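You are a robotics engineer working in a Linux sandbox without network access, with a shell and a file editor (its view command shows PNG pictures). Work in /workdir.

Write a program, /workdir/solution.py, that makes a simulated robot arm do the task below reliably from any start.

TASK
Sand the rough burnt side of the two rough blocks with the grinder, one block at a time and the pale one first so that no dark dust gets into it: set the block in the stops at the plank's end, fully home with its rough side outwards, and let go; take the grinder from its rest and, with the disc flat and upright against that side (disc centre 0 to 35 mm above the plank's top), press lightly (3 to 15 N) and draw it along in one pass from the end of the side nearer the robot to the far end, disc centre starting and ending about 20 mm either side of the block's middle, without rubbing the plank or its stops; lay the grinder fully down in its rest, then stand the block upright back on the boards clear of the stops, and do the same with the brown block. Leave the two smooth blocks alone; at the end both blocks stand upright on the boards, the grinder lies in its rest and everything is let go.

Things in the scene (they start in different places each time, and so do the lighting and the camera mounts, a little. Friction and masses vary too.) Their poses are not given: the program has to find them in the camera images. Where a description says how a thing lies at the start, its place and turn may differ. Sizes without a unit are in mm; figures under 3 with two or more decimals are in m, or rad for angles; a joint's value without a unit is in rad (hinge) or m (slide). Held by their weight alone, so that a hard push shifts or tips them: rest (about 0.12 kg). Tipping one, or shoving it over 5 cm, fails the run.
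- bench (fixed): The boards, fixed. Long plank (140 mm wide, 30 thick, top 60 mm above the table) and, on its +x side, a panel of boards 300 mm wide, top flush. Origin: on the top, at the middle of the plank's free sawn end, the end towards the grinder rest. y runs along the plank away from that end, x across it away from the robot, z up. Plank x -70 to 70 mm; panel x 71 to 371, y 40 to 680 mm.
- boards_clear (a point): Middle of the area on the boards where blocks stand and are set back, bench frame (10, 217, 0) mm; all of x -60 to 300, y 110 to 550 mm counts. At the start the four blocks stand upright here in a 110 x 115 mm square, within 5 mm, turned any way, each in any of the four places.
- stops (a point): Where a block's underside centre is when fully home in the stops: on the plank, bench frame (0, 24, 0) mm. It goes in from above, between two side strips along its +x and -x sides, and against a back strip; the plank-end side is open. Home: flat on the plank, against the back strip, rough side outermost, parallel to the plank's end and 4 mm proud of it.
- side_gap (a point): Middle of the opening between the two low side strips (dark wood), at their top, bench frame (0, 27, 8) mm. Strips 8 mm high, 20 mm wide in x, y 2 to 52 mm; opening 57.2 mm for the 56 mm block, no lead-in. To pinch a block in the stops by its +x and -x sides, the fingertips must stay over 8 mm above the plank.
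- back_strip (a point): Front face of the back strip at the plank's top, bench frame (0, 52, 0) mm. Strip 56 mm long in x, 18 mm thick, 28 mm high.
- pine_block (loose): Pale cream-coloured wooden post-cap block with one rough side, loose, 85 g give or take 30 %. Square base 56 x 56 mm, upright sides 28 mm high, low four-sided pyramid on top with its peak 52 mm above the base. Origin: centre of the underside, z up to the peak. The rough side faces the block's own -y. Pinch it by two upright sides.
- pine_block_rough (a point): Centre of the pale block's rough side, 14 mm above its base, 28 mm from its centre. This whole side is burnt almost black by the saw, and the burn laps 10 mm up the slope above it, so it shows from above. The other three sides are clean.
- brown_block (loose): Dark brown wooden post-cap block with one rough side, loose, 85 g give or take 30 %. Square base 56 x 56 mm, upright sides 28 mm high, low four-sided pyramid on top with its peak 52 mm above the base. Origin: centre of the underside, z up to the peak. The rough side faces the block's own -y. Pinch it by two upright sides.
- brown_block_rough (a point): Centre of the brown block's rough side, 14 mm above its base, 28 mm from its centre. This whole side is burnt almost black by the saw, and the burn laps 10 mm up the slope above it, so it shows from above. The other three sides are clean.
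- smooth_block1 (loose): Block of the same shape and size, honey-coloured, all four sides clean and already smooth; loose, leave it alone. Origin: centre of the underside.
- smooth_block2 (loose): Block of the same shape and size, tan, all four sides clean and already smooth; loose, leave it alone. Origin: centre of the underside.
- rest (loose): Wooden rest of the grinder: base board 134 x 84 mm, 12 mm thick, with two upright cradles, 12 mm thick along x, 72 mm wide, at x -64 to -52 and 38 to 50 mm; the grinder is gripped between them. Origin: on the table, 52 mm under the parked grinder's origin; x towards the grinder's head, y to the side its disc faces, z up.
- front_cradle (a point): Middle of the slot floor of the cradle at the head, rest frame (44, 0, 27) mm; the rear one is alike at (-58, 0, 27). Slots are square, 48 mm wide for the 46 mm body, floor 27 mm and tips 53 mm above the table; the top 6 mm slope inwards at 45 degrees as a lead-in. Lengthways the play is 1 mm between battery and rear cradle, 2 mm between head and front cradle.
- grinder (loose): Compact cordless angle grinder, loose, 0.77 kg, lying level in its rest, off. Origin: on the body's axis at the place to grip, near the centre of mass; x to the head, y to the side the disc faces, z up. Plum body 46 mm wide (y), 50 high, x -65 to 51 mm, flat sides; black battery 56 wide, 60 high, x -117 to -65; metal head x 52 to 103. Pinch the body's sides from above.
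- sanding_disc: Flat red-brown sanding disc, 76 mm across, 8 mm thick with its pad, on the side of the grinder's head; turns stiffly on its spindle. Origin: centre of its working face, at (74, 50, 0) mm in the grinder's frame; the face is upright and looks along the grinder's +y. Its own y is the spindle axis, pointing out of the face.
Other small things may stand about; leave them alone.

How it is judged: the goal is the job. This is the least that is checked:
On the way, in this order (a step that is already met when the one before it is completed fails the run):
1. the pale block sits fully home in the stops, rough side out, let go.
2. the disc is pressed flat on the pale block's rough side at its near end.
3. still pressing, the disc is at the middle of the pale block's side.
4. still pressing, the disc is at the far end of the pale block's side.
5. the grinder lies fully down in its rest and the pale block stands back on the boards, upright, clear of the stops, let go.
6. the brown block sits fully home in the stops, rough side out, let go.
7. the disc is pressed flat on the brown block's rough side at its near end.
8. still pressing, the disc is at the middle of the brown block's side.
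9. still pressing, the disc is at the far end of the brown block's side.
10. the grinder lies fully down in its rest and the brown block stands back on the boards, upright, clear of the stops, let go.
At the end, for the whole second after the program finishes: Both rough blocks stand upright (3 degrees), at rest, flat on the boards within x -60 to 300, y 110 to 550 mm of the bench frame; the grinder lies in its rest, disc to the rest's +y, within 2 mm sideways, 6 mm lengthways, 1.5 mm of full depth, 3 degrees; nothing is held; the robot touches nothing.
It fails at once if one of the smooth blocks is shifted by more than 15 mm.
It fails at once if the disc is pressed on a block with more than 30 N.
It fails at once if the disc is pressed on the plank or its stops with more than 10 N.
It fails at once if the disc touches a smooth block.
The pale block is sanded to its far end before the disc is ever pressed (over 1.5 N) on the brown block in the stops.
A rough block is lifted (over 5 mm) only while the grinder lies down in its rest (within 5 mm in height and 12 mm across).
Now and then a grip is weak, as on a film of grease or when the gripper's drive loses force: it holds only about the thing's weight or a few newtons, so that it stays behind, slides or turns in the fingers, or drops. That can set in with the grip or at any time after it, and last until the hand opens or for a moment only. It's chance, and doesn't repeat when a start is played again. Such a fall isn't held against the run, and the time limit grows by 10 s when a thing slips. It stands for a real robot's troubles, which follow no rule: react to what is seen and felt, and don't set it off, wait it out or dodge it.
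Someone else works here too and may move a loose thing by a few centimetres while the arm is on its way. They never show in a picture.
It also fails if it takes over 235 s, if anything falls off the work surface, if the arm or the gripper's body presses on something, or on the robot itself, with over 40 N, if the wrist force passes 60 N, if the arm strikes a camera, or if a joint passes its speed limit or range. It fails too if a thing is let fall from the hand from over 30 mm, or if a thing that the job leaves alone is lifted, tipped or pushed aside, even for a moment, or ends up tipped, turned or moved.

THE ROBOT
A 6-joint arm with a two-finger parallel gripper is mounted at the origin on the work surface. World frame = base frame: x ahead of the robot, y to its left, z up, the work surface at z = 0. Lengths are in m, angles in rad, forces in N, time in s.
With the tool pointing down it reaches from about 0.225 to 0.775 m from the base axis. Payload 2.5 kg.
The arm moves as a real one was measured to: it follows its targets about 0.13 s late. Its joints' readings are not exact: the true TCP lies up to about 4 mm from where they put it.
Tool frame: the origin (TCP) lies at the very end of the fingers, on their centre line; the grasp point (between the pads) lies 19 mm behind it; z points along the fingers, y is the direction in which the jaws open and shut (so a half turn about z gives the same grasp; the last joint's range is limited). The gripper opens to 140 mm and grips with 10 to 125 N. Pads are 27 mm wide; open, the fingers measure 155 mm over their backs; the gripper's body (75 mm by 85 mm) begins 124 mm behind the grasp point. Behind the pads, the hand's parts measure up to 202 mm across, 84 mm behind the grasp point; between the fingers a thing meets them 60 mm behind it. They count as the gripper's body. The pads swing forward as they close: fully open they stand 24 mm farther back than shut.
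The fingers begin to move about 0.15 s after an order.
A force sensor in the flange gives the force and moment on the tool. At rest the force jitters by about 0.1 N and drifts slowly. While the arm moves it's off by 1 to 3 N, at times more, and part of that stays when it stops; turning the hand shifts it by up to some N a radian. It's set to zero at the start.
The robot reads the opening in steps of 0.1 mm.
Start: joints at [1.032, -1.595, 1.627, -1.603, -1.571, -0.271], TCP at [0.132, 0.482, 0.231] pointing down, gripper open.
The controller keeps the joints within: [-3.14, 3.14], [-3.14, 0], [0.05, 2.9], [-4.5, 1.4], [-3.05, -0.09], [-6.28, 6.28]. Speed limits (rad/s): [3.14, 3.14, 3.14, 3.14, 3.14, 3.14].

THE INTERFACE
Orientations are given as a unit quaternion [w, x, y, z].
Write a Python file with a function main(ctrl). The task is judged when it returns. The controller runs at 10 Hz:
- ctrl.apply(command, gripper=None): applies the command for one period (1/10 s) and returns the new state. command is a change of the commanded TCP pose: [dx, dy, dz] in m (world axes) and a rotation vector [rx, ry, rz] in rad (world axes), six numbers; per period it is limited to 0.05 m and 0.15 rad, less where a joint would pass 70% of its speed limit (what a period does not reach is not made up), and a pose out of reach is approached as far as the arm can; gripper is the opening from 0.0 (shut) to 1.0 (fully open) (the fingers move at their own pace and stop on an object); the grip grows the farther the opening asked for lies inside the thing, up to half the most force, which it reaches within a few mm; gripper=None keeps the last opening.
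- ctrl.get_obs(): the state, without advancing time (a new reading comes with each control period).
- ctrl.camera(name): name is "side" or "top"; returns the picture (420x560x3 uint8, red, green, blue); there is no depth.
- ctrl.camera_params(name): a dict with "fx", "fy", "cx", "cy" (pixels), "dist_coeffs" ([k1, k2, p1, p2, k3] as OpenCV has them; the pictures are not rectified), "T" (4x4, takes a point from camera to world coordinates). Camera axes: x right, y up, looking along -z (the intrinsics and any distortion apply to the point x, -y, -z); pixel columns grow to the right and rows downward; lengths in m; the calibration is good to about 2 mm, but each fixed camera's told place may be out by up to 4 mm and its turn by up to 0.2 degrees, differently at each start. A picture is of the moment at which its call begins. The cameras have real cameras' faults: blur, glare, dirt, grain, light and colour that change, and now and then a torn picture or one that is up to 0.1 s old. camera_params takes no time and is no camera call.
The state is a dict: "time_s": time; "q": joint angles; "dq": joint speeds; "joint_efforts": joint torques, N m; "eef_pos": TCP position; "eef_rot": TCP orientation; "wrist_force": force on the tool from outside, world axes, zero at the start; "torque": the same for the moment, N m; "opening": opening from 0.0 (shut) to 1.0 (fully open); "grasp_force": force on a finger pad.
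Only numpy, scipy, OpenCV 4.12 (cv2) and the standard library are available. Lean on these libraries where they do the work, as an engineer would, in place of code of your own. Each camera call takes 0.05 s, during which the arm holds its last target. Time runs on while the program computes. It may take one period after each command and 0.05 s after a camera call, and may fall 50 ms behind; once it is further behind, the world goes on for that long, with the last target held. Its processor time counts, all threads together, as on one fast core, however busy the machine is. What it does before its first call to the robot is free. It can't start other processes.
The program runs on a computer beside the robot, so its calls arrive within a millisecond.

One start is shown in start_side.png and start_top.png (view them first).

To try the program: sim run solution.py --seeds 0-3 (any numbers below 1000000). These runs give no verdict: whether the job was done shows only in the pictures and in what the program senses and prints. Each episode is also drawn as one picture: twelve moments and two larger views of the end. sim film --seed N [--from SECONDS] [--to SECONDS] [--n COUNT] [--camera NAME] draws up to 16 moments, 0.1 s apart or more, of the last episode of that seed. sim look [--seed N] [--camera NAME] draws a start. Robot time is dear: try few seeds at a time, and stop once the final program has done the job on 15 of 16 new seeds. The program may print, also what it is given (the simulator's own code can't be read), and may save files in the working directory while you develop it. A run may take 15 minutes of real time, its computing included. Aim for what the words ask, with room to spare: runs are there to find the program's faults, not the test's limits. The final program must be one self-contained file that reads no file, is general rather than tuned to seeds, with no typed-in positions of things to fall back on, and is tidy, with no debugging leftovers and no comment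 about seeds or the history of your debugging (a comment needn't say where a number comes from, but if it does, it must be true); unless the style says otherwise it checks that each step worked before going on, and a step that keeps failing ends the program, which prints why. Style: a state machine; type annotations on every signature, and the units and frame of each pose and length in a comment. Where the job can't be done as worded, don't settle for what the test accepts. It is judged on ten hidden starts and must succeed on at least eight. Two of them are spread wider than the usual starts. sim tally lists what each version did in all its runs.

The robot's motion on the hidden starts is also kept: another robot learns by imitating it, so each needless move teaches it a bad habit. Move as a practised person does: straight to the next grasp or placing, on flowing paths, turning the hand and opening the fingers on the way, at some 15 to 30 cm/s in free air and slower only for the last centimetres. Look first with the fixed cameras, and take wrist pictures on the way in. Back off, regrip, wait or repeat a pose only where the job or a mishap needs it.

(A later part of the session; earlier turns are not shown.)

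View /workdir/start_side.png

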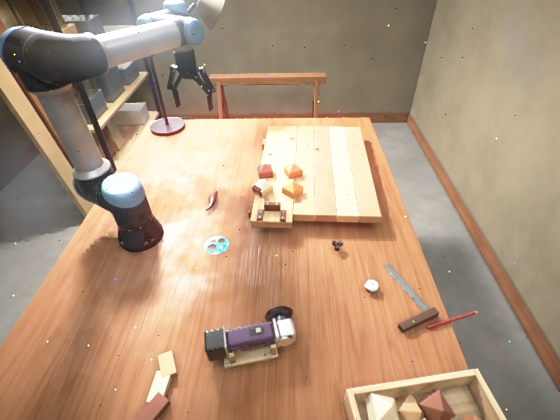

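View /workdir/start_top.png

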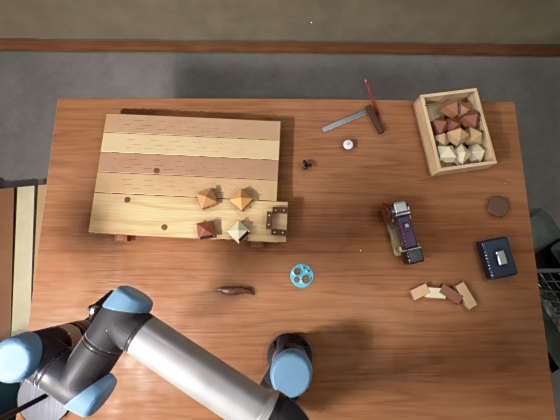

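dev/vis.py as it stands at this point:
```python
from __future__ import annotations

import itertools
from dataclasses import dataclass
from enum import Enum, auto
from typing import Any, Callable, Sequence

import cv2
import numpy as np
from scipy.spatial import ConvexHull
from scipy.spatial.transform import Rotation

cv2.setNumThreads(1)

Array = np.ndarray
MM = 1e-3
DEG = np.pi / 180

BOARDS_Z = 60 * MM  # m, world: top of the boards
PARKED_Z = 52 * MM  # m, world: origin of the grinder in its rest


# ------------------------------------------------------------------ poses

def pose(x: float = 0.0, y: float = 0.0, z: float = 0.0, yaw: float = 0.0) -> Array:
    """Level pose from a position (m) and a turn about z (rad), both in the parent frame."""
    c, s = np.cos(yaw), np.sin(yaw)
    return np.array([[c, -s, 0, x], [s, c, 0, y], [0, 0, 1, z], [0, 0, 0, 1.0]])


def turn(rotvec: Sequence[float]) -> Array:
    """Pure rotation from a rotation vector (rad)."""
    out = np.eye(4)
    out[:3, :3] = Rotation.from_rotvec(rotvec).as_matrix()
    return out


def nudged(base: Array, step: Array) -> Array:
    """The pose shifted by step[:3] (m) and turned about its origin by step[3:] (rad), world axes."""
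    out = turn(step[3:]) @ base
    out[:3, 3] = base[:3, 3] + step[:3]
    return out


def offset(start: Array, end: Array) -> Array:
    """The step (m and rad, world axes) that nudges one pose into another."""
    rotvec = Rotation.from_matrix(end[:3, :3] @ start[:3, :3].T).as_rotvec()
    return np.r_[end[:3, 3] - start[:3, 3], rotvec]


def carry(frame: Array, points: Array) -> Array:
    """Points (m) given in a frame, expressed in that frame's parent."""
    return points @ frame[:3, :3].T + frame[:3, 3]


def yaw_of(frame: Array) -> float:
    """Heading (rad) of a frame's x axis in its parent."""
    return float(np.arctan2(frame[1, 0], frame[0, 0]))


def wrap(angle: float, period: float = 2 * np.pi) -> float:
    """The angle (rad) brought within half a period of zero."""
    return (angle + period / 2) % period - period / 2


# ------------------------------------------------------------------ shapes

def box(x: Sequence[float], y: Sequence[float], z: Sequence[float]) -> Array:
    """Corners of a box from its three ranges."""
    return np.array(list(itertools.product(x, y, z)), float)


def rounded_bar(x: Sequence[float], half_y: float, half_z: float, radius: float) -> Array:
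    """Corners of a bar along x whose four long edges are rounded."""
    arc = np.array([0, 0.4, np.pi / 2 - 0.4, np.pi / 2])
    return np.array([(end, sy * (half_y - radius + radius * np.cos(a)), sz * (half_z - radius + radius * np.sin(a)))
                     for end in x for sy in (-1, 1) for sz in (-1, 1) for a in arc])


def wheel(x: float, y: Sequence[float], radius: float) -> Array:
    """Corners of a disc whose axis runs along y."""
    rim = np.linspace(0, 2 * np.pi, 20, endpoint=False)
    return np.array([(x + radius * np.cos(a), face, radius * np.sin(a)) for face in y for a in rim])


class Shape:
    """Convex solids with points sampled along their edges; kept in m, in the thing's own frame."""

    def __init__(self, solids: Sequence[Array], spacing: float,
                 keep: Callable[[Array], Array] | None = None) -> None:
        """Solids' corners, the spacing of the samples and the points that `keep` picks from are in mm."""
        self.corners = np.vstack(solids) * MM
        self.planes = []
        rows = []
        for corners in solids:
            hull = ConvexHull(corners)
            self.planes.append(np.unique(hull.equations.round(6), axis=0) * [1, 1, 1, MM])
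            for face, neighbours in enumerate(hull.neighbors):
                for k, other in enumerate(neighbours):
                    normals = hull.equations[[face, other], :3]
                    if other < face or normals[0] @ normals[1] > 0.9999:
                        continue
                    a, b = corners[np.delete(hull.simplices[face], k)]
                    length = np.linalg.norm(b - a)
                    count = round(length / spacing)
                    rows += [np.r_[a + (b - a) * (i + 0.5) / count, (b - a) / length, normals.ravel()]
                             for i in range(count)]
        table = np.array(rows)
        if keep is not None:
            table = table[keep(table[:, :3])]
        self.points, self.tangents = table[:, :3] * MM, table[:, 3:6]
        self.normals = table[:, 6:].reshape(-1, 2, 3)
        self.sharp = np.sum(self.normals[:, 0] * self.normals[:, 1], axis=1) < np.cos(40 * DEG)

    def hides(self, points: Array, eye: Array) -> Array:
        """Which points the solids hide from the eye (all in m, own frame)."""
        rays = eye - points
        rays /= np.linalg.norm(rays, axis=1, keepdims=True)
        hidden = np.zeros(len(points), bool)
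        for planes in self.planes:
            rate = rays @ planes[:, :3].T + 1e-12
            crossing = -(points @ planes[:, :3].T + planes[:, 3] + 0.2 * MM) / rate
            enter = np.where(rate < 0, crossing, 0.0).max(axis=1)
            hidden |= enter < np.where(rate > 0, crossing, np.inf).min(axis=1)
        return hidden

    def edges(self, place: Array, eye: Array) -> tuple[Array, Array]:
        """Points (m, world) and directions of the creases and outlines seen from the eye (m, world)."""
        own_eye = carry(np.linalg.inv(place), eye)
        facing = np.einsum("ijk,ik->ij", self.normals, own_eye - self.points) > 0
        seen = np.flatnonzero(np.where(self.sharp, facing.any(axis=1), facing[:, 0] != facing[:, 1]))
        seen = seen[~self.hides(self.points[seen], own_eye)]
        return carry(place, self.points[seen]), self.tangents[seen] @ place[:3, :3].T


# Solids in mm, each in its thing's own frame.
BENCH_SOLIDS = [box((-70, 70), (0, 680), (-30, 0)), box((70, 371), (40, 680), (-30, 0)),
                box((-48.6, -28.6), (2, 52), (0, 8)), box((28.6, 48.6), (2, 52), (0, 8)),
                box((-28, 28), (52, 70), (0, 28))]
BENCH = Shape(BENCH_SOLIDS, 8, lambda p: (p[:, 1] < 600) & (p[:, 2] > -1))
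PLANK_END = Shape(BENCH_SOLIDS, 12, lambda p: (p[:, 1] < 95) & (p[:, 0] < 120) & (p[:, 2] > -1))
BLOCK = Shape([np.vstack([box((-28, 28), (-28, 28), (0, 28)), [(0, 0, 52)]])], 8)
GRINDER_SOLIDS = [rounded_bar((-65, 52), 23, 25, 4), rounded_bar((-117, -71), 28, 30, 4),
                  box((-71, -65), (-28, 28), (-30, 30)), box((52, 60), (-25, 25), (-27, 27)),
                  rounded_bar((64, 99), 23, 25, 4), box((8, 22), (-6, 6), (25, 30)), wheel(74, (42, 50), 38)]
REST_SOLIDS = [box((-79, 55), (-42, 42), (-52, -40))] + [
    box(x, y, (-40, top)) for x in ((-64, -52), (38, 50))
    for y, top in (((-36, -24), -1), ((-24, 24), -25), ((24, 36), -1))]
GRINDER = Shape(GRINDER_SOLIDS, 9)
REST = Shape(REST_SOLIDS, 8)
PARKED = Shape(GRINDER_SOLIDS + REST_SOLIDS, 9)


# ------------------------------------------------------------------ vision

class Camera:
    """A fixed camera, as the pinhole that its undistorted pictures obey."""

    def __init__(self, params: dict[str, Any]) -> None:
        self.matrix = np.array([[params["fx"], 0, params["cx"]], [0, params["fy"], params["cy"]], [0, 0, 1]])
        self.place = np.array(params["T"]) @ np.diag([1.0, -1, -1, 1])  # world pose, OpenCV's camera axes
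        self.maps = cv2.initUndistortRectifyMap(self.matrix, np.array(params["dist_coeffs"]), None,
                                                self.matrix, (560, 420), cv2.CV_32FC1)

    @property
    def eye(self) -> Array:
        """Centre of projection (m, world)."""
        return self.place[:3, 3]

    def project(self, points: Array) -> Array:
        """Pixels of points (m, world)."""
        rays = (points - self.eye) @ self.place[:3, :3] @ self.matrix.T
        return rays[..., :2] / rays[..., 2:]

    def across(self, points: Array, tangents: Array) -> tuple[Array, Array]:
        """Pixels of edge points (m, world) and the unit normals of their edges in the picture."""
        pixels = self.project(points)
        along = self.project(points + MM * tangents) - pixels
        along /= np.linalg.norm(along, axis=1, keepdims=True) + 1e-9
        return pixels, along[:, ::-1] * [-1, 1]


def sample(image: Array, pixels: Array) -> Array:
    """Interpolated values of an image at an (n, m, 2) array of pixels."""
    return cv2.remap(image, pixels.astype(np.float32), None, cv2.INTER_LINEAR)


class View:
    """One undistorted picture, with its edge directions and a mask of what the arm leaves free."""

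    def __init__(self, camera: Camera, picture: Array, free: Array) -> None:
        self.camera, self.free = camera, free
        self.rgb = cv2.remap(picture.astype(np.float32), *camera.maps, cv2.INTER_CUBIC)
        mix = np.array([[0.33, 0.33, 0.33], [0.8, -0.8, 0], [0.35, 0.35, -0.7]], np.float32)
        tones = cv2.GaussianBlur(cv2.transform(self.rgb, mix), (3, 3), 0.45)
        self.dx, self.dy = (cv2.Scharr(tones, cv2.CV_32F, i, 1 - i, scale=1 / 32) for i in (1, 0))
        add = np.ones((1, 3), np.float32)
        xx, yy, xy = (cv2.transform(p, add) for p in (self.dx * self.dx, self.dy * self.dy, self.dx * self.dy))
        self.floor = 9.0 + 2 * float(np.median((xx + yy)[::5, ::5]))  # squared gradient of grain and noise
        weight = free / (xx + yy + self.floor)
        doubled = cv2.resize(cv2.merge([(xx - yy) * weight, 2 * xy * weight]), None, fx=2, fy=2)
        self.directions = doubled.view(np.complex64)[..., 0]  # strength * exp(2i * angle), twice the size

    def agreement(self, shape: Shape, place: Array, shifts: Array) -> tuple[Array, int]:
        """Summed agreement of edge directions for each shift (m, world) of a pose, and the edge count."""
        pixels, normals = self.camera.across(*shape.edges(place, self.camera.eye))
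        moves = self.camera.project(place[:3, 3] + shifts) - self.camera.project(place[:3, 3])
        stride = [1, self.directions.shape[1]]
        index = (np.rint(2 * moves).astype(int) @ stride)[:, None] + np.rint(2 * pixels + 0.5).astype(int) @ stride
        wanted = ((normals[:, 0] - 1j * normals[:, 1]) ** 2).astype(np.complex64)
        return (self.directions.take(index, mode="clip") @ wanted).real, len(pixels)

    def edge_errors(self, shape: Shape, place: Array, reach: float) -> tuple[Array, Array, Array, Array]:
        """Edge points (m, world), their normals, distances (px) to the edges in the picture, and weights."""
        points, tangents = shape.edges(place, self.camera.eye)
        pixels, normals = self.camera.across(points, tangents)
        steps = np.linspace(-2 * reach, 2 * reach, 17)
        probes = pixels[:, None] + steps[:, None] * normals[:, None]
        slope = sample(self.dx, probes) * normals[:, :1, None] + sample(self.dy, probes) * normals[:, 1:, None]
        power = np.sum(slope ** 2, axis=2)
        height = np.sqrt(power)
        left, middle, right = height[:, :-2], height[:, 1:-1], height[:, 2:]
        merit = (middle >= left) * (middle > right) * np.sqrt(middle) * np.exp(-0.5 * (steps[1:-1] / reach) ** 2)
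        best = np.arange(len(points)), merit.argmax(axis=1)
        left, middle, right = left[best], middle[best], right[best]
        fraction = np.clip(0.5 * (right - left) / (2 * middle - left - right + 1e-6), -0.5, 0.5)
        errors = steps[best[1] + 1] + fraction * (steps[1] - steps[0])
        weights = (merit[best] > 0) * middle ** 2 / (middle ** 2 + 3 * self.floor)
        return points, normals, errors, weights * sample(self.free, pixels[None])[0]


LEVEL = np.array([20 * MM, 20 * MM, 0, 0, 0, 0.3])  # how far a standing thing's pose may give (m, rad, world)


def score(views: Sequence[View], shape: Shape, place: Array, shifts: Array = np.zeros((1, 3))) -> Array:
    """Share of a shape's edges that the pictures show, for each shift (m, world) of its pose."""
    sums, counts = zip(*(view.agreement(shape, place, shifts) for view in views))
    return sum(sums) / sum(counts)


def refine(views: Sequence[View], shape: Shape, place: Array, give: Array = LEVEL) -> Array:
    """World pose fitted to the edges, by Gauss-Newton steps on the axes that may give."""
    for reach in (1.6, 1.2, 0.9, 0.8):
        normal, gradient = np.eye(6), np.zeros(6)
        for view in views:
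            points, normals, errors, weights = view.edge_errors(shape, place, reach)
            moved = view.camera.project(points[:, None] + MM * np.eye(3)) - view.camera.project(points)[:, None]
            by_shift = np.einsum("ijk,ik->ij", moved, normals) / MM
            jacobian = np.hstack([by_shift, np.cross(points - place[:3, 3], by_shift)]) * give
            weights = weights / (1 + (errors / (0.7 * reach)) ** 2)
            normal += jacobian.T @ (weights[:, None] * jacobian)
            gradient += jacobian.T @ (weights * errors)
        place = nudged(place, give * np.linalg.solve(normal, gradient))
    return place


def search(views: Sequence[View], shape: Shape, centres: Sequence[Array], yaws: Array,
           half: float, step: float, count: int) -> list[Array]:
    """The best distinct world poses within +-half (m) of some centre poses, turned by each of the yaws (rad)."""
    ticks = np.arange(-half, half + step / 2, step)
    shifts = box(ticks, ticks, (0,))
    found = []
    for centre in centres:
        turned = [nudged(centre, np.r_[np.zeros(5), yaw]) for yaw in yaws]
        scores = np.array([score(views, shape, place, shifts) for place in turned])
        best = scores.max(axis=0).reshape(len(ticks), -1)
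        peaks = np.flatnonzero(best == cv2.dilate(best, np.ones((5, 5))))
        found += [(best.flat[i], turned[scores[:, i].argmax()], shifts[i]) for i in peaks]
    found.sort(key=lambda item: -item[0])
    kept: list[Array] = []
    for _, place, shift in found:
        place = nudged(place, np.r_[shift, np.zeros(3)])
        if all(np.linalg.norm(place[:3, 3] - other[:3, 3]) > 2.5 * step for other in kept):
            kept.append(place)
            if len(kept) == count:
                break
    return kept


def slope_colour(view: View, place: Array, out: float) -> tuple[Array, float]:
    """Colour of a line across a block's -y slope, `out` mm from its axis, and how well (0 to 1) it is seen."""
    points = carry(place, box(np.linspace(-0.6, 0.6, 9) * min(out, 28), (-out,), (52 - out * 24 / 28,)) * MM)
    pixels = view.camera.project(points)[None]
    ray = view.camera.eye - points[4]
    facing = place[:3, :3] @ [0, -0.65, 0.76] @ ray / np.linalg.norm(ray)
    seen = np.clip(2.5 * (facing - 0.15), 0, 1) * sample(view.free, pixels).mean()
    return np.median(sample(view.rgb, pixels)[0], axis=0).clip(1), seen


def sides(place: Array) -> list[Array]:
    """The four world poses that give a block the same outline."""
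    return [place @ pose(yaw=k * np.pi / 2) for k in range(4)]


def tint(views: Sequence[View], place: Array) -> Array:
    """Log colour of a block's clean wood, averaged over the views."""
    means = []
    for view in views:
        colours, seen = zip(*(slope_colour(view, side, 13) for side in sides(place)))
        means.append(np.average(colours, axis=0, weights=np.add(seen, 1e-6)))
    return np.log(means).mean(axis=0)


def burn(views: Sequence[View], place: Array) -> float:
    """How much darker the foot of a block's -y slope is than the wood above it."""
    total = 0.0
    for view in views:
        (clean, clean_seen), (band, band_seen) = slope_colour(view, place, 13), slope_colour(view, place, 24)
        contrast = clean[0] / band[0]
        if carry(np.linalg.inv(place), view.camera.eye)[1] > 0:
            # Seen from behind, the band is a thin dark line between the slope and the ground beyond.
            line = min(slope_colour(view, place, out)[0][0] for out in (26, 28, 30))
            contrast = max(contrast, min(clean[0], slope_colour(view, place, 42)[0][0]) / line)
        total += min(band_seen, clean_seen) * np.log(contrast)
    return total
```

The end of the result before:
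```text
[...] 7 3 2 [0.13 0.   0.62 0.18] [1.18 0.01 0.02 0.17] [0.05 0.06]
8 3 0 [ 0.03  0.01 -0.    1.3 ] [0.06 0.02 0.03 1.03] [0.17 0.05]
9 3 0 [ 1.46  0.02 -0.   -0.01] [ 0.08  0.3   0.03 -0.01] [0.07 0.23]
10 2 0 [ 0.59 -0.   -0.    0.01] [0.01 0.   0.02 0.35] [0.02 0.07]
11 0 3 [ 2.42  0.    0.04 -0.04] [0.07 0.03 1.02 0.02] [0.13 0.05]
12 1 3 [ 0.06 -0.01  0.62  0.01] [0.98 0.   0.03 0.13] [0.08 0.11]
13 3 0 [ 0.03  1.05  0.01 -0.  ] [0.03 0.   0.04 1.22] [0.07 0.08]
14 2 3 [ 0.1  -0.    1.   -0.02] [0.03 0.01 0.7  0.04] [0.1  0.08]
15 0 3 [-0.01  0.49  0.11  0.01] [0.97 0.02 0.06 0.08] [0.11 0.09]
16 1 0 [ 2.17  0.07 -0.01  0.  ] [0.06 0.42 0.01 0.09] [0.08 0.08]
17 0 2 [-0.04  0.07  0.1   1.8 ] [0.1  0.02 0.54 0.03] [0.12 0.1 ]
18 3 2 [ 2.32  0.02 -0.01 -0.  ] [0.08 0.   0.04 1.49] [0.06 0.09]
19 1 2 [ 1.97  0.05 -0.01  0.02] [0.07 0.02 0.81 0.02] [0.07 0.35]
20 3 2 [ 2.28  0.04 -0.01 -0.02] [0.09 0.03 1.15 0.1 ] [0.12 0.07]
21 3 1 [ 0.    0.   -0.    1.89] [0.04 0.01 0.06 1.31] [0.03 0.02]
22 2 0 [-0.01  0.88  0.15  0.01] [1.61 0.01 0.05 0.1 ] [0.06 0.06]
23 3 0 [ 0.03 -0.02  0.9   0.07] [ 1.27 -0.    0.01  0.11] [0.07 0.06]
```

```bash
cd /workdir; python3 - <<'E'
s=open('dev/vis.py').read()
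s=s.replace("import itertools\n","import itertools\nfrom collections import deque\n")
a=s.index('LEVEL = np.array'); b=s.index('def score(')
s=s[:a]+'''def freedom(shift: Sequence[float], rotation: Sequence[float], axes: Array = np.eye(4)) -> Array:
    """How far a fit may shift (mm) and turn (rad) along the axes of a world pose, as columns of world steps."""
    return np.kron(np.eye(2), axes[:3, :3]) * np.r_[np.multiply(shift, MM), rotation]


LEVEL = freedom((20, 20, 0), (0, 0, 0.3))
LOOSE = freedom((20, 20, 20), (0.3, 0.3, 0.3))


'''+s[b:]
s=s.replace("by_shift)]) * give","by_shift)]) @ give").replace("give * np.linalg.solve","give @ np.linalg.solve")
a=s.index('def search('); b=s.index('def slope_colour')
s=s[:a]+'''def spun(place: Array, angles: Array) -> list[Array]:
    """A world pose turned about the vertical by each of the angles (degrees)."""
    return [nudged(place, np.r_[np.zeros(5), angle * DEG]) for angle in angles]


def search(views: Sequence[View], shape: Shape, groups: Sequence[Sequence[Array]], half: float, count: int,
           give: Array = LEVEL, plane: Array = np.eye(3)[:2]) -> list[tuple[float, Array]]:
    """Scores and world poses of the best distinct fits, best first.

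    Each group holds guesses that share a place; they are tried within +-half (m) along the plane's two axes.
    """
    step = 4 * MM
    ticks = np.arange(-half, half + step / 2, step)
    shifts = np.array(list(itertools.product(ticks, ticks))) @ plane
    peaks = []
    for guesses in groups:
        scores = np.array([score(views, shape, guess, shifts) for guess in guesses])
        best = scores.max(axis=0).reshape(len(ticks), -1)
        peaks += [(best.flat[i], guesses[scores[:, i].argmax()], shifts[i])
                  for i in np.flatnonzero(best == cv2.dilate(best, np.ones((5, 5))))]
    starts: list[Array] = []
    for _, guess, shift in sorted(peaks, key=lambda peak: -peak[0]):
        start = nudged(guess, np.r_[shift, np.zeros(3)])
        if all(apart(start, other) > 2.5 * step for other in starts):
            starts.append(start)
            if len(starts) == count:
                break
    fits = [refine(views, shape, start, give) for start in starts]
    return sorted(((float(score(views, shape, fit)[0]), fit) for fit in fits), key=lambda fit: -fit[0])


def in_sight(views: Sequence[View], shape: Shape, place: Array) -> float:
    """Share of a shape's edges at a world pose that the arm does not cover."""
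    pixels = [view.camera.project(shape.edges(place, view.camera.eye)[0]) for view in views]
    return float(np.hstack([sample(view.free, p[None])[0] for view, p in zip(views, pixels)]).mean())


'''+s[b:]
s=s.replace('''def yaw_of(''','''def apart(first: Array, second: Array) -> float:
    """Distance (m) between two poses' origins."""
    return float(np.linalg.norm(first[:3, 3] - second[:3, 3]))


def skew(first: Array, second: Array) -> float:
    """Angle (rad) between two poses' orientations."""
    return float(np.linalg.norm(offset(first, second)[3:]))


def raised(place: Array, height: float) -> Array:
    """A world pose moved straight up by a height (m)."""
    return pose(z=height) @ place


def yaw_of(''')
open('dev/vis.py','w').write(s)
E
cat > dev/body.py <<'E'


# ------------------------------------------------------------------ arm

PERIOD = 0.1  # s
FAST, LIFT, NEAR, CREEP = 0.27, 0.16, 0.05, 0.011  # m/s
TURN_SPEED = 1.3  # rad/s
STROKE = 140 * MM  # m, the jaws' full opening
SENSOR_LEVER = 0.33  # m, from the force sensor to the TCP
POINT_DOWN = turn((np.pi, 0, 0))

Leg = tuple[Array, float]  # TCP pose (world) to head for, and speed (m/s)


class Mishap(Exception):
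    """A step did not work."""


class Arm:
    """Smooth, guarded motion: a lead point runs along straight legs and the TCP follows its running mean."""

    def __init__(self, ctrl: Any) -> None:
        self.ctrl = ctrl
        self.readings = deque([ctrl.get_obs()], maxlen=4)
        self.sent = self.tcp  # commanded TCP pose, world
        self.lead = np.zeros(6)  # x, y, z (m), lean about x and y, heading (rad), world
        self.lead = self.coordinates(self.sent)
        self.trail = deque([self.lead] * 4, maxlen=4)
        self.jaws = STROKE  # m, opening asked for
        self.held_width: float | None = None  # m, opening at which the present grip closed

    @property
    def obs(self) -> dict[str, Any]:
        """The latest reading."""
        return self.readings[-1]

    @property
    def tcp(self) -> Array:
        """Measured TCP pose, world."""
        out = pose(*self.obs["eef_pos"])
        out[:3, :3] = Rotation.from_quat(np.roll(self.obs["eef_rot"], -1)).as_matrix()
        return out

    @property
    def opening(self) -> float:
        """Measured opening (m)."""
        return self.obs["opening"] * STROKE

    def mean(self, key: str) -> Array:
        """Mean of the last few readings of one quantity."""
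        return np.mean([reading[key] for reading in self.readings], axis=0)

    def coordinates(self, tcp: Array) -> Array:
        """Lead coordinates of a TCP pose (world), turning the short way unless the last joint would run out."""
        lean = Rotation.align_vectors([tcp[:3, 2]], [[0, 0, -1]])[0].as_rotvec()
        heading = self.lead[5] + wrap(yaw_of(turn(-lean) @ tcp) - self.lead[5])
        last_joint = np.arctan2(tcp[1, 3], tcp[0, 3]) - heading
        if abs(last_joint) > 5.6:
            heading += 2 * np.pi * np.sign(last_joint)
        return np.r_[tcp[:3, 3], lean[:2], heading]

    def tick(self) -> None:
        """Run one control period, watching the grip and the wrist force."""
        self.trail.append(self.lead)
        x, y, z, lean_x, lean_y, heading = np.mean(self.trail, axis=0)
        target = pose(x, y, z) @ turn((lean_x, lean_y, 0)) @ pose(yaw=heading) @ POINT_DOWN
        self.readings.append(self.ctrl.apply(offset(self.sent, target), self.jaws / STROKE))
        self.sent = target
        if self.held_width is not None and self.opening < self.held_width - 5 * MM:
            self.held_width = None
            raise Mishap("it slid out of the fingers")

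    def halt(self) -> None:
        """Take the target back to where the TCP is."""
        self.lead = self.coordinates(self.tcp)
        self.trail.extend([self.lead] * len(self.trail))

    def move(self, legs: Sequence[Leg], until: Callable[[], bool] | None = None, stop: bool = False) -> bool:
        """Run along the legs, flowing into the next move unless `stop`; True if `until` ended it early."""
        points = []
        for target, speed in legs:
            start, goal = points[-1] if points else self.lead, self.coordinates(target)
            seconds = max(np.linalg.norm((goal - start)[:3]) / speed, np.linalg.norm((goal - start)[3:]) / TURN_SPEED)
            points += list(np.linspace(start, goal, int(np.ceil(seconds / PERIOD - 0.05)) + 1)[1:])
        if stop:
            points += [points[-1] if points else self.lead] * len(self.trail)
        for self.lead in points:
            before = np.linalg.norm(self.obs["wrist_force"])
            self.tick()
            if until is not None and until():
                self.halt()
                return True
            if np.linalg.norm(self.obs["wrist_force"]) > max(22.0, before):
                self.halt()
                raise Mishap("the hand ran into something")
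        return False

    def side_gauge(self, direction: Array) -> Callable[[], float]:
        """Gauge of the force (N) that from now on opposes a level world direction, read from the quieter moment."""
        axis, zero = np.cross(direction, [0, 0, 1]), self.mean("torque")
        return lambda: float((zero - self.obs["torque"]) @ axis / (SENSOR_LEVER * self.tcp[2, 2]))

    def lift_gauge(self) -> Callable[[], float]:
        """Gauge of the upward force (N) that is added from now on."""
        zero = self.mean("wrist_force")[2]
        return lambda: float(self.obs["wrist_force"][2] - zero)

    def grip(self, width: float) -> None:
        """Close firmly on a thing of the given width (m)."""
        self.jaws = width - 12 * MM
        for _ in range(8):
            before = self.opening
            self.tick()
            if self.obs["grasp_force"] > 0.5 and abs(self.opening - before) < 0.5 * MM:
                break
        if not -6 * MM < self.opening - width < 3 * MM:
            raise Mishap(f"the fingers closed to {self.opening / MM:.0f} mm")
        self.held_width = self.opening

    def release(self, opening: float) -> None:
        """Open to the given width (m) and wait until the pads are clear."""
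        self.held_width, self.jaws = None, opening
        for _ in range(10):
            self.tick()
            if self.opening > opening - 12 * MM:
                return
        raise Mishap("the fingers did not open")

    def free_mask(self, camera: Camera) -> Array:
        """Picture that is 0 where the arm or the hand may show and 1 elsewhere."""
        q, up = self.obs["q"], np.array([0, 0, 1.0])
        out, left = pose(yaw=q[0])[:3, :2].T
        shoulder = 0.1625 * up
        elbow = shoulder + 0.425 * (np.cos(q[1]) * out - np.sin(q[1]) * up)
        wrist = elbow + 0.3922 * (np.cos(q[1] + q[2]) * out - np.sin(q[1] + q[2]) * up)
        palm, flange = carry(self.tcp, np.array([[0, 0, -0.16], [0, 0, -0.37]]))
        links = [(shoulder + 0.138 * left, elbow + 0.138 * left, 0.065), (elbow, wrist, 0.055),
                 (wrist, wrist + 0.1333 * left, 0.06), (wrist + 0.1333 * left, flange, 0.06), (flange, palm, 0.05)]
        mask = np.ones((420, 560), np.uint8)
        for a, b, radius in links:
            ends = np.rint(camera.project(np.array([a, b]))).astype(int).tolist()
            nearest = min(np.linalg.norm(a - camera.eye), np.linalg.norm(b - camera.eye))
            cv2.line(mask, *ends, 0, int(2 * radius * camera.matrix[0, 0] / nearest))
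        gap = self.opening / MM / 2
        for side in (-1, 1):  # pad and linkage of each finger, mm in the tool frame
            pad = box((-15, 15), (side * gap, side * (gap + 14)), (0, -75))
            linkage = np.vstack([box((-18, 18), (side * gap, side * (gap + 30)), (-75,)),
                                 box((-22, 22), (0, side * (gap + 40)), (-115,)), box((-35, 35), (0, side * 60), (-170,))])
            for part in (pad, linkage):
                outline = np.rint(camera.project(carry(self.tcp, part * MM))).astype(np.int32)
                cv2.fillConvexPoly(mask, cv2.convexHull(outline), 0)
        return mask.astype(np.float32)


# ------------------------------------------------------------------ the job

BLOCK_WIDTH, BLOCK_JAWS = 56 * MM, 80 * MM  # m: the thing, and the opening around it
GRINDER_WIDTH, GRINDER_JAWS = 46 * MM, 76 * MM
BLOCK_GRASP = pose(z=13 * MM) @ pose(yaw=np.pi / 2) @ POINT_DOWN  # TCP in the block's frame
GRINDER_GRASP = pose(z=-22 * MM) @ POINT_DOWN  # TCP in the grinder's frame
DISC = pose(74 * MM, 50 * MM)  # centre of the working face in the grinder's frame
HOME = pose(y=24 * MM)  # a seated block in the bench frame
BLOCK_CARRY_Z = BOARDS_Z + 66 * MM  # m, world: underside of a carried block, above the other blocks' peaks
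GRINDER_CARRY_Z = PARKED_Z + 52 * MM  # m, world: origin of the carried grinder, above the cradles
HOVER_Z = BOARDS_Z + 90 * MM  # m, world: TCP of the empty hand on its way
FAR_STRIP_X = 28.6 * MM  # m, bench frame: inner face of the side strip away from the robot
TIP = 7 * DEG  # a block goes in tipped this much, so that one lower edge finds that strip
DISC_HEIGHT = 25 * MM  # m above the plank: the grinder then clears the cradles even where its rest stands close
HALF_PASS = 20 * MM  # m, either side of the block's middle
PASS_SPEED = 0.018  # m/s
PRESS = 8.0  # N
STIFFNESS = 7000.0  # N/m, of the arm sideways
MAX_MISHAPS = 4  # per state and block


class State(Enum):
    SURVEY = auto()
    PICK_BLOCK = auto()
    SEAT_BLOCK = auto()
    PICK_GRINDER = auto()
    SAND = auto()
    PARK_GRINDER = auto()
    STAND_BLOCK = auto()
    CHECK_END = auto()
    RECOVER = auto()
    DONE = auto()


@dataclass
class Block:
    name: str
    place: Array  # world pose; -y is the rough side
    sanded: bool = False


class Job:
    """The state machine. Each state's method does one step, checks it and returns the next state."""

    def __init__(self, ctrl: Any) -> None:
        self.ctrl = ctrl
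        self.cameras = {name: Camera(ctrl.camera_params(name)) for name in ("top", "side")}
        self.arm = Arm(ctrl)
        self.bench = self.grinder = self.rest = np.eye(4)  # world poses; the rest's is that of a grinder parked in it
        self.blocks: list[Block] = []  # the pale one, the brown one, then the smooth ones
        self.block = Block("", np.eye(4))  # the one being worked on
        self.in_hand = np.eye(4)  # pose of the held thing in the tool frame
        self.holding_grinder = False
        self.doubt = 7 * MM  # m, how far the cameras and the arm may disagree; less once the stops have been felt

    def run(self) -> None:
        """Step through the states until the job is done or one step keeps failing."""
        steps = {State.SURVEY: self.survey, State.PICK_BLOCK: self.pick_block, State.SEAT_BLOCK: self.seat_block,
                 State.PICK_GRINDER: self.pick_grinder, State.SAND: self.sand, State.PARK_GRINDER: self.park_grinder,
                 State.STAND_BLOCK: self.stand_block, State.CHECK_END: self.check_end, State.RECOVER: self.recover}
        state, mishaps = State.SURVEY, []
        while state is not State.DONE:
            try:
                state = steps[state]()
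            except Mishap as mishap:
                print(f"{self.arm.obs['time_s']:.1f} s, {state.name}: {mishap}")
                mishaps.append((state, self.block.name))
                if mishaps.count(mishaps[-1]) == MAX_MISHAPS:
                    print(f"Giving up: {state.name} failed {MAX_MISHAPS} times.")
                    return
                state = State.SURVEY if state is State.SURVEY else State.RECOVER
        print(f"Both blocks sanded and stood back after {self.arm.obs['time_s']:.1f} s.")

    # -------------------------------------------------------------- looking

    def look(self, names: Sequence[str] = ("top", "side"), frames: int = 1) -> list[View]:
        """Fresh views; several frames are averaged against grain."""
        pictures = [[self.ctrl.camera(name) for name in names] for _ in range(frames)]
        return [View(self.cameras[name], picture, self.arm.free_mask(self.cameras[name]))
                for name, picture in zip(names, np.mean(pictures, axis=0, dtype=np.float32))]

    def follow(self, views: Sequence[View], shape: Shape, place: Array, others: Sequence[Array] = ()) -> Array:
        """A standing thing's world pose: the known one, unless the pictures clearly show it moved."""
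        here = score(views, shape, refine(views, shape, place))[0]
        for merit, fit in search(views, shape, [spun(place, np.arange(-24, 25, 8))], 64 * MM, 4):
            if any(apart(fit, other) < 40 * MM for other in others):
                continue
            moved = apart(fit, place) > 5 * MM or skew(fit, place) > 5 * DEG
            clear = merit > max(0.17, 0.33 * in_sight(views, shape, fit))
            settled = apart(fit, refine(views, shape, place)) < 2 * MM
            dbg('follow', round(here, 2), round(merit, 2), round(in_sight(views, shape, place), 2), off(place, fit))
            return fit if moved and clear and (settled or merit > here + 0.08) else place
        return place

    def others(self) -> list[Array]:
        """World poses of the blocks that are not being worked on."""
        return [block.place for block in self.blocks if block is not self.block]

    def shift_scene(self, shift: Array) -> None:
        """Move the cameras and all that they have seen by a shift (m, world) that a touch has revealed."""
        move = pose(*shift)
        self.bench, self.grinder, self.rest = move @ self.bench, move @ self.grinder, move @ self.rest
        for thing in [*self.cameras.values(), *self.blocks]:
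            thing.place = move @ thing.place

    def see_grinder_in_hand(self, views: Sequence[View]) -> Array:
        """Update the grinder's pose in the hand if it has slid or turned; returns its world pose."""
        expected = self.arm.tcp @ self.in_hand
        give = freedom((20, 1, 20), (0, 0.3, 0), expected)
        fit = refine(views, GRINDER, expected, give)
        guesses = [expected @ turn((0, pitch * DEG, 0)) for pitch in range(-48, 49, 6)]
        merit, best = search(views, GRINDER, [guesses], 32 * MM, 2, give, expected[:3, ::2][:, :2].T)[0]
        dbg('in hand', score(views, GRINDER, fit).round(2), off(expected, fit), round(merit, 2), off(expected, best))
        if merit > score(views, GRINDER, fit)[0] + 0.04:
            fit = best
        if merit > 0.2 and (apart(fit, expected) > 4 * MM or skew(fit, expected) > 2.5 * DEG):
            self.in_hand = np.linalg.inv(self.arm.tcp) @ fit
        return self.arm.tcp @ self.in_hand

    # -------------------------------------------------------------- helpers

    def hand_for(self, place: Array) -> Array:
        """TCP pose (world) that puts the held thing at a world pose."""
        return place @ np.linalg.inv(self.in_hand)

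    def lifted(self, height: float) -> Array:
        """TCP pose (world) straight above the present one, with the held thing's origin at a height (m, world)."""
        return raised(self.arm.sent, max(0.0, height - (self.arm.sent @ self.in_hand)[2, 3]))

    def reach(self, grasp_of: Callable[[], Array], check: Callable[[], None], jaws: float) -> None:
        """Bring the open hand to a grasp (TCP pose, world), checking on the way in that the thing is still there."""
        arm = self.arm

        def nearest() -> Array:
            return min((grasp_of(), grasp_of() @ pose(yaw=np.pi)), key=lambda option: skew(option, arm.sent))

        def above(tcp: Array) -> Array:
            return raised(tcp, HOVER_Z - tcp[2, 3])

        if arm.lead[2] < HOVER_Z - 20 * MM:
            arm.move([(above(arm.sent), FAST)])
        arm.jaws = jaws
        grasp = nearest()
        arm.move([(above(grasp), FAST)])
        check()
        arm.move([(above(nearest()), FAST), (raised(nearest(), 60 * MM), LIFT)])
        grasp = nearest()
        check()
        if apart(grasp, nearest()) > 0:
            grasp = nearest()
            arm.move([(raised(grasp, 60 * MM), LIFT)], stop=True)
        pushed = arm.lift_gauge()
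        if arm.move([(raised(grasp, 10 * MM), 0.12), (grasp, NEAR)], lambda: pushed() > 8, stop=True):
            raise Mishap("a finger landed on something")

    def free_spot(self) -> Array:
        """World pose on the boards, close to the stops, with room all round for the block and the fingers."""
        spots = [self.bench @ pose(x * MM, y * MM) for x in range(-20, 261, 10) for y in range(150, 511, 10)]
        room = [min(min(apart(spot, other) for other in self.others()), 105 * MM) for spot in spots]
        return max(zip(spots, room), key=lambda item: 20 * item[1] - apart(item[0], self.bench))[0]

    def is_home(self, place: Array) -> bool:
        """Whether a block at this world pose sits in the stops, rough side out."""
        return apart(place, self.bench @ HOME) < 4 * MM and skew(place, self.bench) < 6 * DEG

    def is_stood(self, place: Array) -> bool:
        """Whether a block at this world pose stands upright in the clear area of the boards."""
        x, y, z = carry(np.linalg.inv(self.bench), place[:3, 3]) / MM
        return -55 < x < 295 and 115 < y < 545 and abs(z) < 4 and place[2, 2] > np.cos(6 * DEG)

    def is_parked(self) -> bool:
        """Whether the grinder lies down in its rest."""
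        return apart(self.grinder, self.rest) < 5 * MM and skew(self.grinder, self.rest) < 4 * DEG

    def plan(self) -> State:
        """The step that the scene calls for when the hand is empty."""
        if not self.is_parked():
            return State.PICK_GRINDER
        for self.block in self.blocks[:2]:
            if not self.block.sanded:
                return State.PICK_GRINDER if self.is_home(self.block.place) else State.PICK_BLOCK
            if not self.is_stood(self.block.place):
                return State.PICK_BLOCK
        return State.CHECK_END

    # -------------------------------------------------------------- states

    def survey(self) -> State:
        """Find the bench, the four blocks and the grinder, searching all that the arm can reach ahead of it."""
        views = self.look(frames=2)
        tiles = [(x, y) for x in np.arange(0.32, 0.72, 0.12) for y in np.arange(-0.48, 0.3, 0.12)]
        merit, bench = search(views, PLANK_END, [spun(pose(x, y, BOARDS_Z), np.arange(-20, 21, 8))
                                                 for x, y in tiles if y > -0.3], 60 * MM, 6)[0]
        if merit < 0.35:
            raise Mishap("the stops are not to be seen")
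        bench = refine(views, BENCH, refine(views, BENCH, bench))
        # The cameras' told places differ by a few mm: make them agree on the bench.
        fits = [refine([view], BENCH, bench) for view in views]
        self.bench = nudged(fits[0], offset(*fits) / 2)
        for view, fit in zip(views, fits):
            view.camera.place = pose(*offset(fit, self.bench)[:3]) @ view.camera.place

        merit, self.grinder = search(views, PARKED, [spun(pose(x, y, PARKED_Z), np.arange(-28, 29, 7))
                                                     for x, y in tiles if y < bench[1, 3]], 60 * MM, 4)[0]
        if merit < 0.3:
            raise Mishap("the grinder is not to be seen")
        self.rest = self.grinder

        groups = [spun(self.bench @ pose(x, y), np.arange(0, 90, 11.25))
                  for x in np.arange(-0.02, 0.33, 0.11) for y in np.arange(0.13, 0.55, 0.11)]
        places: list[Array] = []
        for merit, place in search(views, BLOCK, groups, 56 * MM, 10):
            if merit > 0.25 and len(places) < 4 and all(apart(place, other) > 50 * MM for other in places):
                places.append(place)
        if len(places) < 4:
            raise Mishap(f"only {len(places)} blocks are to be seen")
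        tints = np.array([tint(views, place) for place in places])
        pale, brown = int(np.argmax(tints @ [-1, 1, 1])), int(np.argmax(tints @ [1, -2, 0]))
        if pale == brown:
            raise Mishap("the blocks' colours cannot be told apart")
        self.blocks = [Block(name, max(sides(places[i]), key=lambda side: burn(views, side)))
                       for name, i in (("pale", pale), ("brown", brown))]
        self.blocks += [Block("smooth", places[i]) for i in range(4) if i not in (pale, brown)]
        return self.plan()

    def pick_block(self) -> State:
        """Pinch the block by its +x and -x sides."""
        block = self.block

        def check() -> None:
            block.place = self.follow(self.look(("side",)), BLOCK, block.place, self.others())

        self.reach(lambda: block.place @ BLOCK_GRASP, check, BLOCK_JAWS)
        self.arm.grip(BLOCK_WIDTH)
        self.in_hand = np.linalg.inv(raised(self.arm.sent, self.arm.tcp[2, 3] - self.arm.sent[2, 3])) @ block.place
        self.holding_grinder = False
        return State.STAND_BLOCK if block.sanded else State.SEAT_BLOCK

    def seat_block(self) -> State:
        """Tip the block into the stops, feel the far strip, level it, push it against the back strip, let go."""
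        arm = self.arm
        across, along = self.bench[:3, 0], self.bench[:3, 1]
        # The cameras' error enters twice: where the stops are, and where the block sits between the pads.
        short = 4 * MM + self.doubt * np.linalg.norm(along - self.block.place[:3, 1])
        edge_z = 4.5 * MM  # m, bench frame: the lower edge while it feels for the strip

        def tipped(gap: float, height: float) -> Array:
            edge = self.bench @ pose(FAR_STRIP_X - gap, HOME[1, 3] - short, height)
            return self.hand_for(edge @ turn((0, TIP, 0)) @ pose(x=-BLOCK_WIDTH / 2))

        def level(y: float, height: float) -> Array:
            return self.hand_for(self.bench @ HOME @ pose(0.3 * MM, y, height))

        gap = self.doubt + 1.5 * MM
        arm.move([(self.lifted(BLOCK_CARRY_Z), LIFT), (tipped(gap, BLOCK_CARRY_Z - BOARDS_Z), FAST),
                  (tipped(gap, 20 * MM), LIFT), (tipped(gap, 12 * MM), 0.04)])
        landed = arm.lift_gauge()
        if arm.move([(tipped(gap, edge_z), 0.02)], lambda: landed() > 6):
            raise Mishap("the block landed on the stops")
        pushed = arm.side_gauge(across)
        if not arm.move([(tipped(-gap - 4 * MM, edge_z), CREEP)], lambda: pushed() > 1.2 or landed() > 6, stop=True):
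            raise Mishap("the side strip was not felt")
        if abs(arm.tcp[2, 3] - tipped(0, edge_z)[2, 3]) > 2 * MM:
            raise Mishap("the block caught on the stops")
        lean = (8 * MM - edge_z) * np.tan(TIP)  # m: the side overhangs its lower edge where it meets the strip
        found = offset(tipped(lean, edge_z), arm.tcp)[:3] @ across
        dbg('strip', round(found / MM, 1), round(pushed(), 1))
        self.shift_scene(found * across)

        if arm.move([(level(1.5 * MM - short, 2 * MM), 0.015)], lambda: landed() > 8):
            raise Mishap("the block jammed between the strips")
        pushed = arm.side_gauge(along)
        if not arm.move([(level(short + 3 * MM, 1.5 * MM), CREEP)], lambda: pushed() > 2.0 or landed() > 8, stop=True):
            raise Mishap("the back strip was not felt")
        home = offset(level(0, 0), arm.tcp)[:3] @ along
        dbg('back', round(home / MM, 1), round(short / MM, 1), round(pushed(), 1))
        if not arm.move([(level(home + 0.2 * MM, -4 * MM), 0.008)], lambda: landed() > 4, stop=True):
            raise Mishap("the plank was not felt")
        dbg('plank', off(level(home, 0), arm.tcp))
        if abs(arm.tcp[2, 3] - level(0, 0)[2, 3]) > 2.5 * MM:
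            raise Mishap("the block is not flat on the plank")
        arm.release(BLOCK_JAWS)
        self.block.place = self.bench @ HOME
        return self.plan()

    def pick_grinder(self) -> State:
        """Pinch the grinder's body, then see how it lies in the hand."""
        arm, parked = self.arm, self.is_parked()

        def check() -> None:
            if parked:
                self.grinder = self.rest = self.follow(self.look(("side",)), PARKED, self.grinder)

        self.reach(lambda: self.grinder @ GRINDER_GRASP, check, GRINDER_JAWS)
        arm.grip(GRINDER_WIDTH)
        self.holding_grinder = True
        if parked:
            views = self.look(("side",))
            seen = refine(views, PARKED, self.grinder)
            sideways = self.grinder[:3, 1] * (offset(seen, arm.tcp)[:3] @ self.grinder[:3, 1])
            dbg('gripped', off(self.grinder, seen), (sideways / MM).round(1), score(views, PARKED, seen).round(2), off(arm.sent, arm.tcp))
            centred = pose(*(self.grinder[:3, 1] * (offset(self.grinder, arm.tcp)[:3] @ self.grinder[:3, 1]))) @ self.grinder
            if self.doubt > 3 * MM:
                self.shift_scene(sideways)
                self.doubt = 3 * MM
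            self.grinder = self.rest = centred
        self.in_hand = np.linalg.inv(arm.tcp) @ self.grinder
        ready = parked and not self.block.sanded and self.is_home(self.block.place)
        return State.SAND if ready else State.PARK_GRINDER

    def sand(self) -> State:
        """Carry the grinder to the block, press the disc on its near end and draw it to the far end."""
        arm = self.arm
        across, along = self.bench[:3, 0], self.bench[:3, 1]

        def disc_at(x: float, depth: float) -> Array:
            """TCP pose with the disc x (m) along the block's side and depth (m) past its face."""
            return self.hand_for(self.bench @ pose(x, depth - 4 * MM, DISC_HEIGHT) @ np.linalg.inv(DISC))

        short = self.doubt + 4 * MM
        start = disc_at(-HALF_PASS, -short)
        arm.move([(self.lifted(GRINDER_CARRY_Z), 0.11),
                  (raised(disc_at(-HALF_PASS, -short - 12 * MM), GRINDER_CARRY_Z - BOARDS_Z - DISC_HEIGHT), FAST),
                  (start, 0.07)], stop=True)
        self.see_grinder_in_hand(self.look(("side",)))
        arm.move([(disc_at(-HALF_PASS, -short), NEAR)], stop=apart(start, disc_at(-HALF_PASS, -short)) > 0)
        pressed = arm.side_gauge(along)
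        if not arm.move([(disc_at(-HALF_PASS, short), CREEP)], lambda: pressed() > 1.5, stop=True):
            raise Mishap("the disc did not meet the block")
        face = offset(disc_at(-HALF_PASS, 0), arm.tcp)[:3] @ along
        dbg('face', round(face / MM, 1), round(pressed(), 1))

        depth = face + PRESS / STIFFNESS
        count = round(2 * HALF_PASS / PASS_SPEED / PERIOD)
        forces = []
        for x in np.r_[[-HALF_PASS] * 6, np.linspace(-HALF_PASS, HALF_PASS, count + 1), [HALF_PASS] * 5]:
            arm.lead = arm.coordinates(disc_at(x, depth))
            arm.tick()
            forces.append(pressed())
            if len(forces) > 4:
                depth += 0.15 * (PRESS - forces[-1]) / STIFFNESS
            if abs(depth - face) > 4 * MM or forces[-1] > 20:
                raise Mishap("the disc does not bear on the block as it should")
        dbg('pass', np.round(forces, 1).tolist(), round((depth - face) / MM, 1))
        before = self.in_hand
        self.see_grinder_in_hand(self.look(("side",)))
        if not 3.5 < min(forces[5:]) <= max(forces[5:]) < 14.5 or apart(before @ DISC, self.in_hand @ DISC) > 7 * MM:
            raise Mishap("the pass was uneven")
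        self.block.sanded = True
        return State.PARK_GRINDER

    def park_grinder(self) -> State:
        """Carry the grinder back and lower it into the cradles until they take its weight."""
        arm = self.arm
        self.rest = self.follow(self.look(), REST, self.rest)

        def over_rest(height: float) -> Array:
            return raised(self.hand_for(self.rest @ pose(x=-0.4 * MM)), height)

        away = pose(*(-14 * MM * self.bench[:3, 1])) @ self.lifted(GRINDER_CARRY_Z)
        arm.move([(away, 0.08), (over_rest(GRINDER_CARRY_Z - PARKED_Z), FAST), (over_rest(38 * MM), 0.07)], stop=True)
        self.see_grinder_in_hand(self.look(("side",)))
        arm.move([(over_rest(36 * MM), NEAR)])
        landed = arm.lift_gauge()
        if not arm.move([(over_rest(20 * MM), 0.02), (over_rest(5 * MM), 0.04), (over_rest(-6 * MM), CREEP)],
                        lambda: landed() > 6, stop=True):
            raise Mishap("the cradles were not felt")
        dbg('parked', off(over_rest(0), arm.tcp), round(landed(), 1))
        if arm.tcp[2, 3] - over_rest(0)[2, 3] > 3 * MM:
            raise Mishap("the grinder caught on the cradles")
        arm.release(GRINDER_JAWS)
        self.grinder = self.rest
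        return self.plan()

    def stand_block(self) -> State:
        """Stand the held block on a free part of the boards."""
        arm = self.arm
        spot = self.free_spot()
        spot = spot @ pose(yaw=wrap(yaw_of(arm.sent @ self.in_hand) - yaw_of(spot)))
        down = self.hand_for(spot)
        arm.move([(self.lifted(BLOCK_CARRY_Z), 0.12), (raised(down, BLOCK_CARRY_Z - BOARDS_Z), FAST),
                  (raised(down, 16 * MM), LIFT), (raised(down, 7 * MM), 0.04)])
        landed = arm.lift_gauge()
        if not arm.move([(raised(down, -6 * MM), 0.014)], lambda: landed() > 4.5, stop=True):
            raise Mishap("the boards were not felt")
        dbg('stood', off(down, arm.tcp))
        arm.release(BLOCK_JAWS)
        self.block.place = spot
        return self.plan()

    def check_end(self) -> State:
        """Lift the hand clear."""
        self.arm.move([(raised(self.arm.sent, 100 * MM), LIFT)], stop=True)
        self.look()
        return State.DONE

    def recover(self) -> State:
        self.arm.halt()
        self.look()
        for _ in range(15):
            self.arm.tick()
        self.look()
        return State.DONE


def main(ctrl: Any) -> None:
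    """Sand the pale block, then the brown one."""
    Job(ctrl).run()
E
cat > dev/wrap.py <<'E'


import pickle, os, time
_main = main
_LOG = {'obs': [], 'pics': [], 'params': {}}
_job = [None]
def off(a, b):
    o = offset(a, b); R = a[:3, :3].T
    return np.r_[R @ o[:3] / MM, R @ o[3:] / DEG].round(1).tolist()
def dbg(*a):
    print('  %.1f' % _LOG['obs'][-1][0]['time_s'] if _LOG['obs'] else '', *a)
class _P:
    def __init__(s, c): s.c = c
    def get_obs(s): return s.c.get_obs()
    def camera_params(s, n):
        p = s.c.camera_params(n); _LOG['params'][n] = p; return p
    def camera(s, n):
        im = s.c.camera(n)
        j = _job[0]
        _LOG['pics'].append((n, im, j.arm.obs, dict(bench=j.bench, grinder=j.grinder, rest=j.rest, blocks=[b.place for b in j.blocks], in_hand=j.in_hand, cam=j.cameras[n].place)))
        return im
    def apply(s, cmd, g=None):
        o = s.c.apply(cmd, g); _LOG['obs'].append((o, cmd, g)); return o
def main(ctrl):
    try:
        j = Job(_P(ctrl)); _job[0] = j; j.run()
    finally:
        name = '%06d' % int(abs(_LOG['params']['top']['T'][0, 3]) * 1e8 % 1e6)
        print('log', name)
        pickle.dump(_LOG, open('/workdir/logs/%s.pkl' % name, 'wb'))
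E
mkdir -p logs; cat dev/vis.py dev/body.py dev/wrap.py > dev/run.py; time sim run dev/run.py --seeds 0-1
```

```text
seed 0: ran (13.22 s, 0.53 s of it while the program computed)
  peaks (forces smoothed over 0.04 s; joint_speed as a share of its limit): {'wrist_N': 25.75, 'joint_speed': 0.48}
  printed:
      2.5 follow 0.46 0.48 1.0 [0.7, -0.7, 0.0, 0.0, 0.0, -1.8]
      2.8 follow 0.43 0.43 1.0 [-0.4, -0.1, 0.0, 0.0, 0.0, -4.6]
      8.2 strip 2.7 -20.8
    10.2 s, SEAT_BLOCK: the hand ran into something
    Both blocks sanded and stood back after 11.8 s.
    log 555845
seed 1: ran (12.42 s, 0.62 s of it while the program computed)
  peaks (forces smoothed over 0.04 s; joint_speed as a share of its limit): {'wrist_N': 26.02, 'joint_speed': 0.3}
  printed:
      2.8 follow 0.44 0.55 1.0 [5.6, 0.2, 0.0, 0.0, 0.0, -8.3]
      3.3 follow 0.49 0.54 1.0 [-6.5, -12.7, 0.0, 0.0, 0.0, 6.4]
      8.5 strip 4.8 -20.4
      9.0 back -4.5 4.7 0.6
      9.4 plank [-0.1, 0.2, -4.2, 2.9, -0.1, 0.1]
    9.4 s, SEAT_BLOCK: the block is not flat on the plank
    Both blocks sanded and stood back after 11.0 s.
    log 052598
seed 0 drawn, picture: /workdir/pics/film_27_0.png
seed 1 drawn, picture: /workdir/pics/film_27_1.png
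2 run

real	1m1.118s
user	0m0.069s
sys	0m0.038s
```

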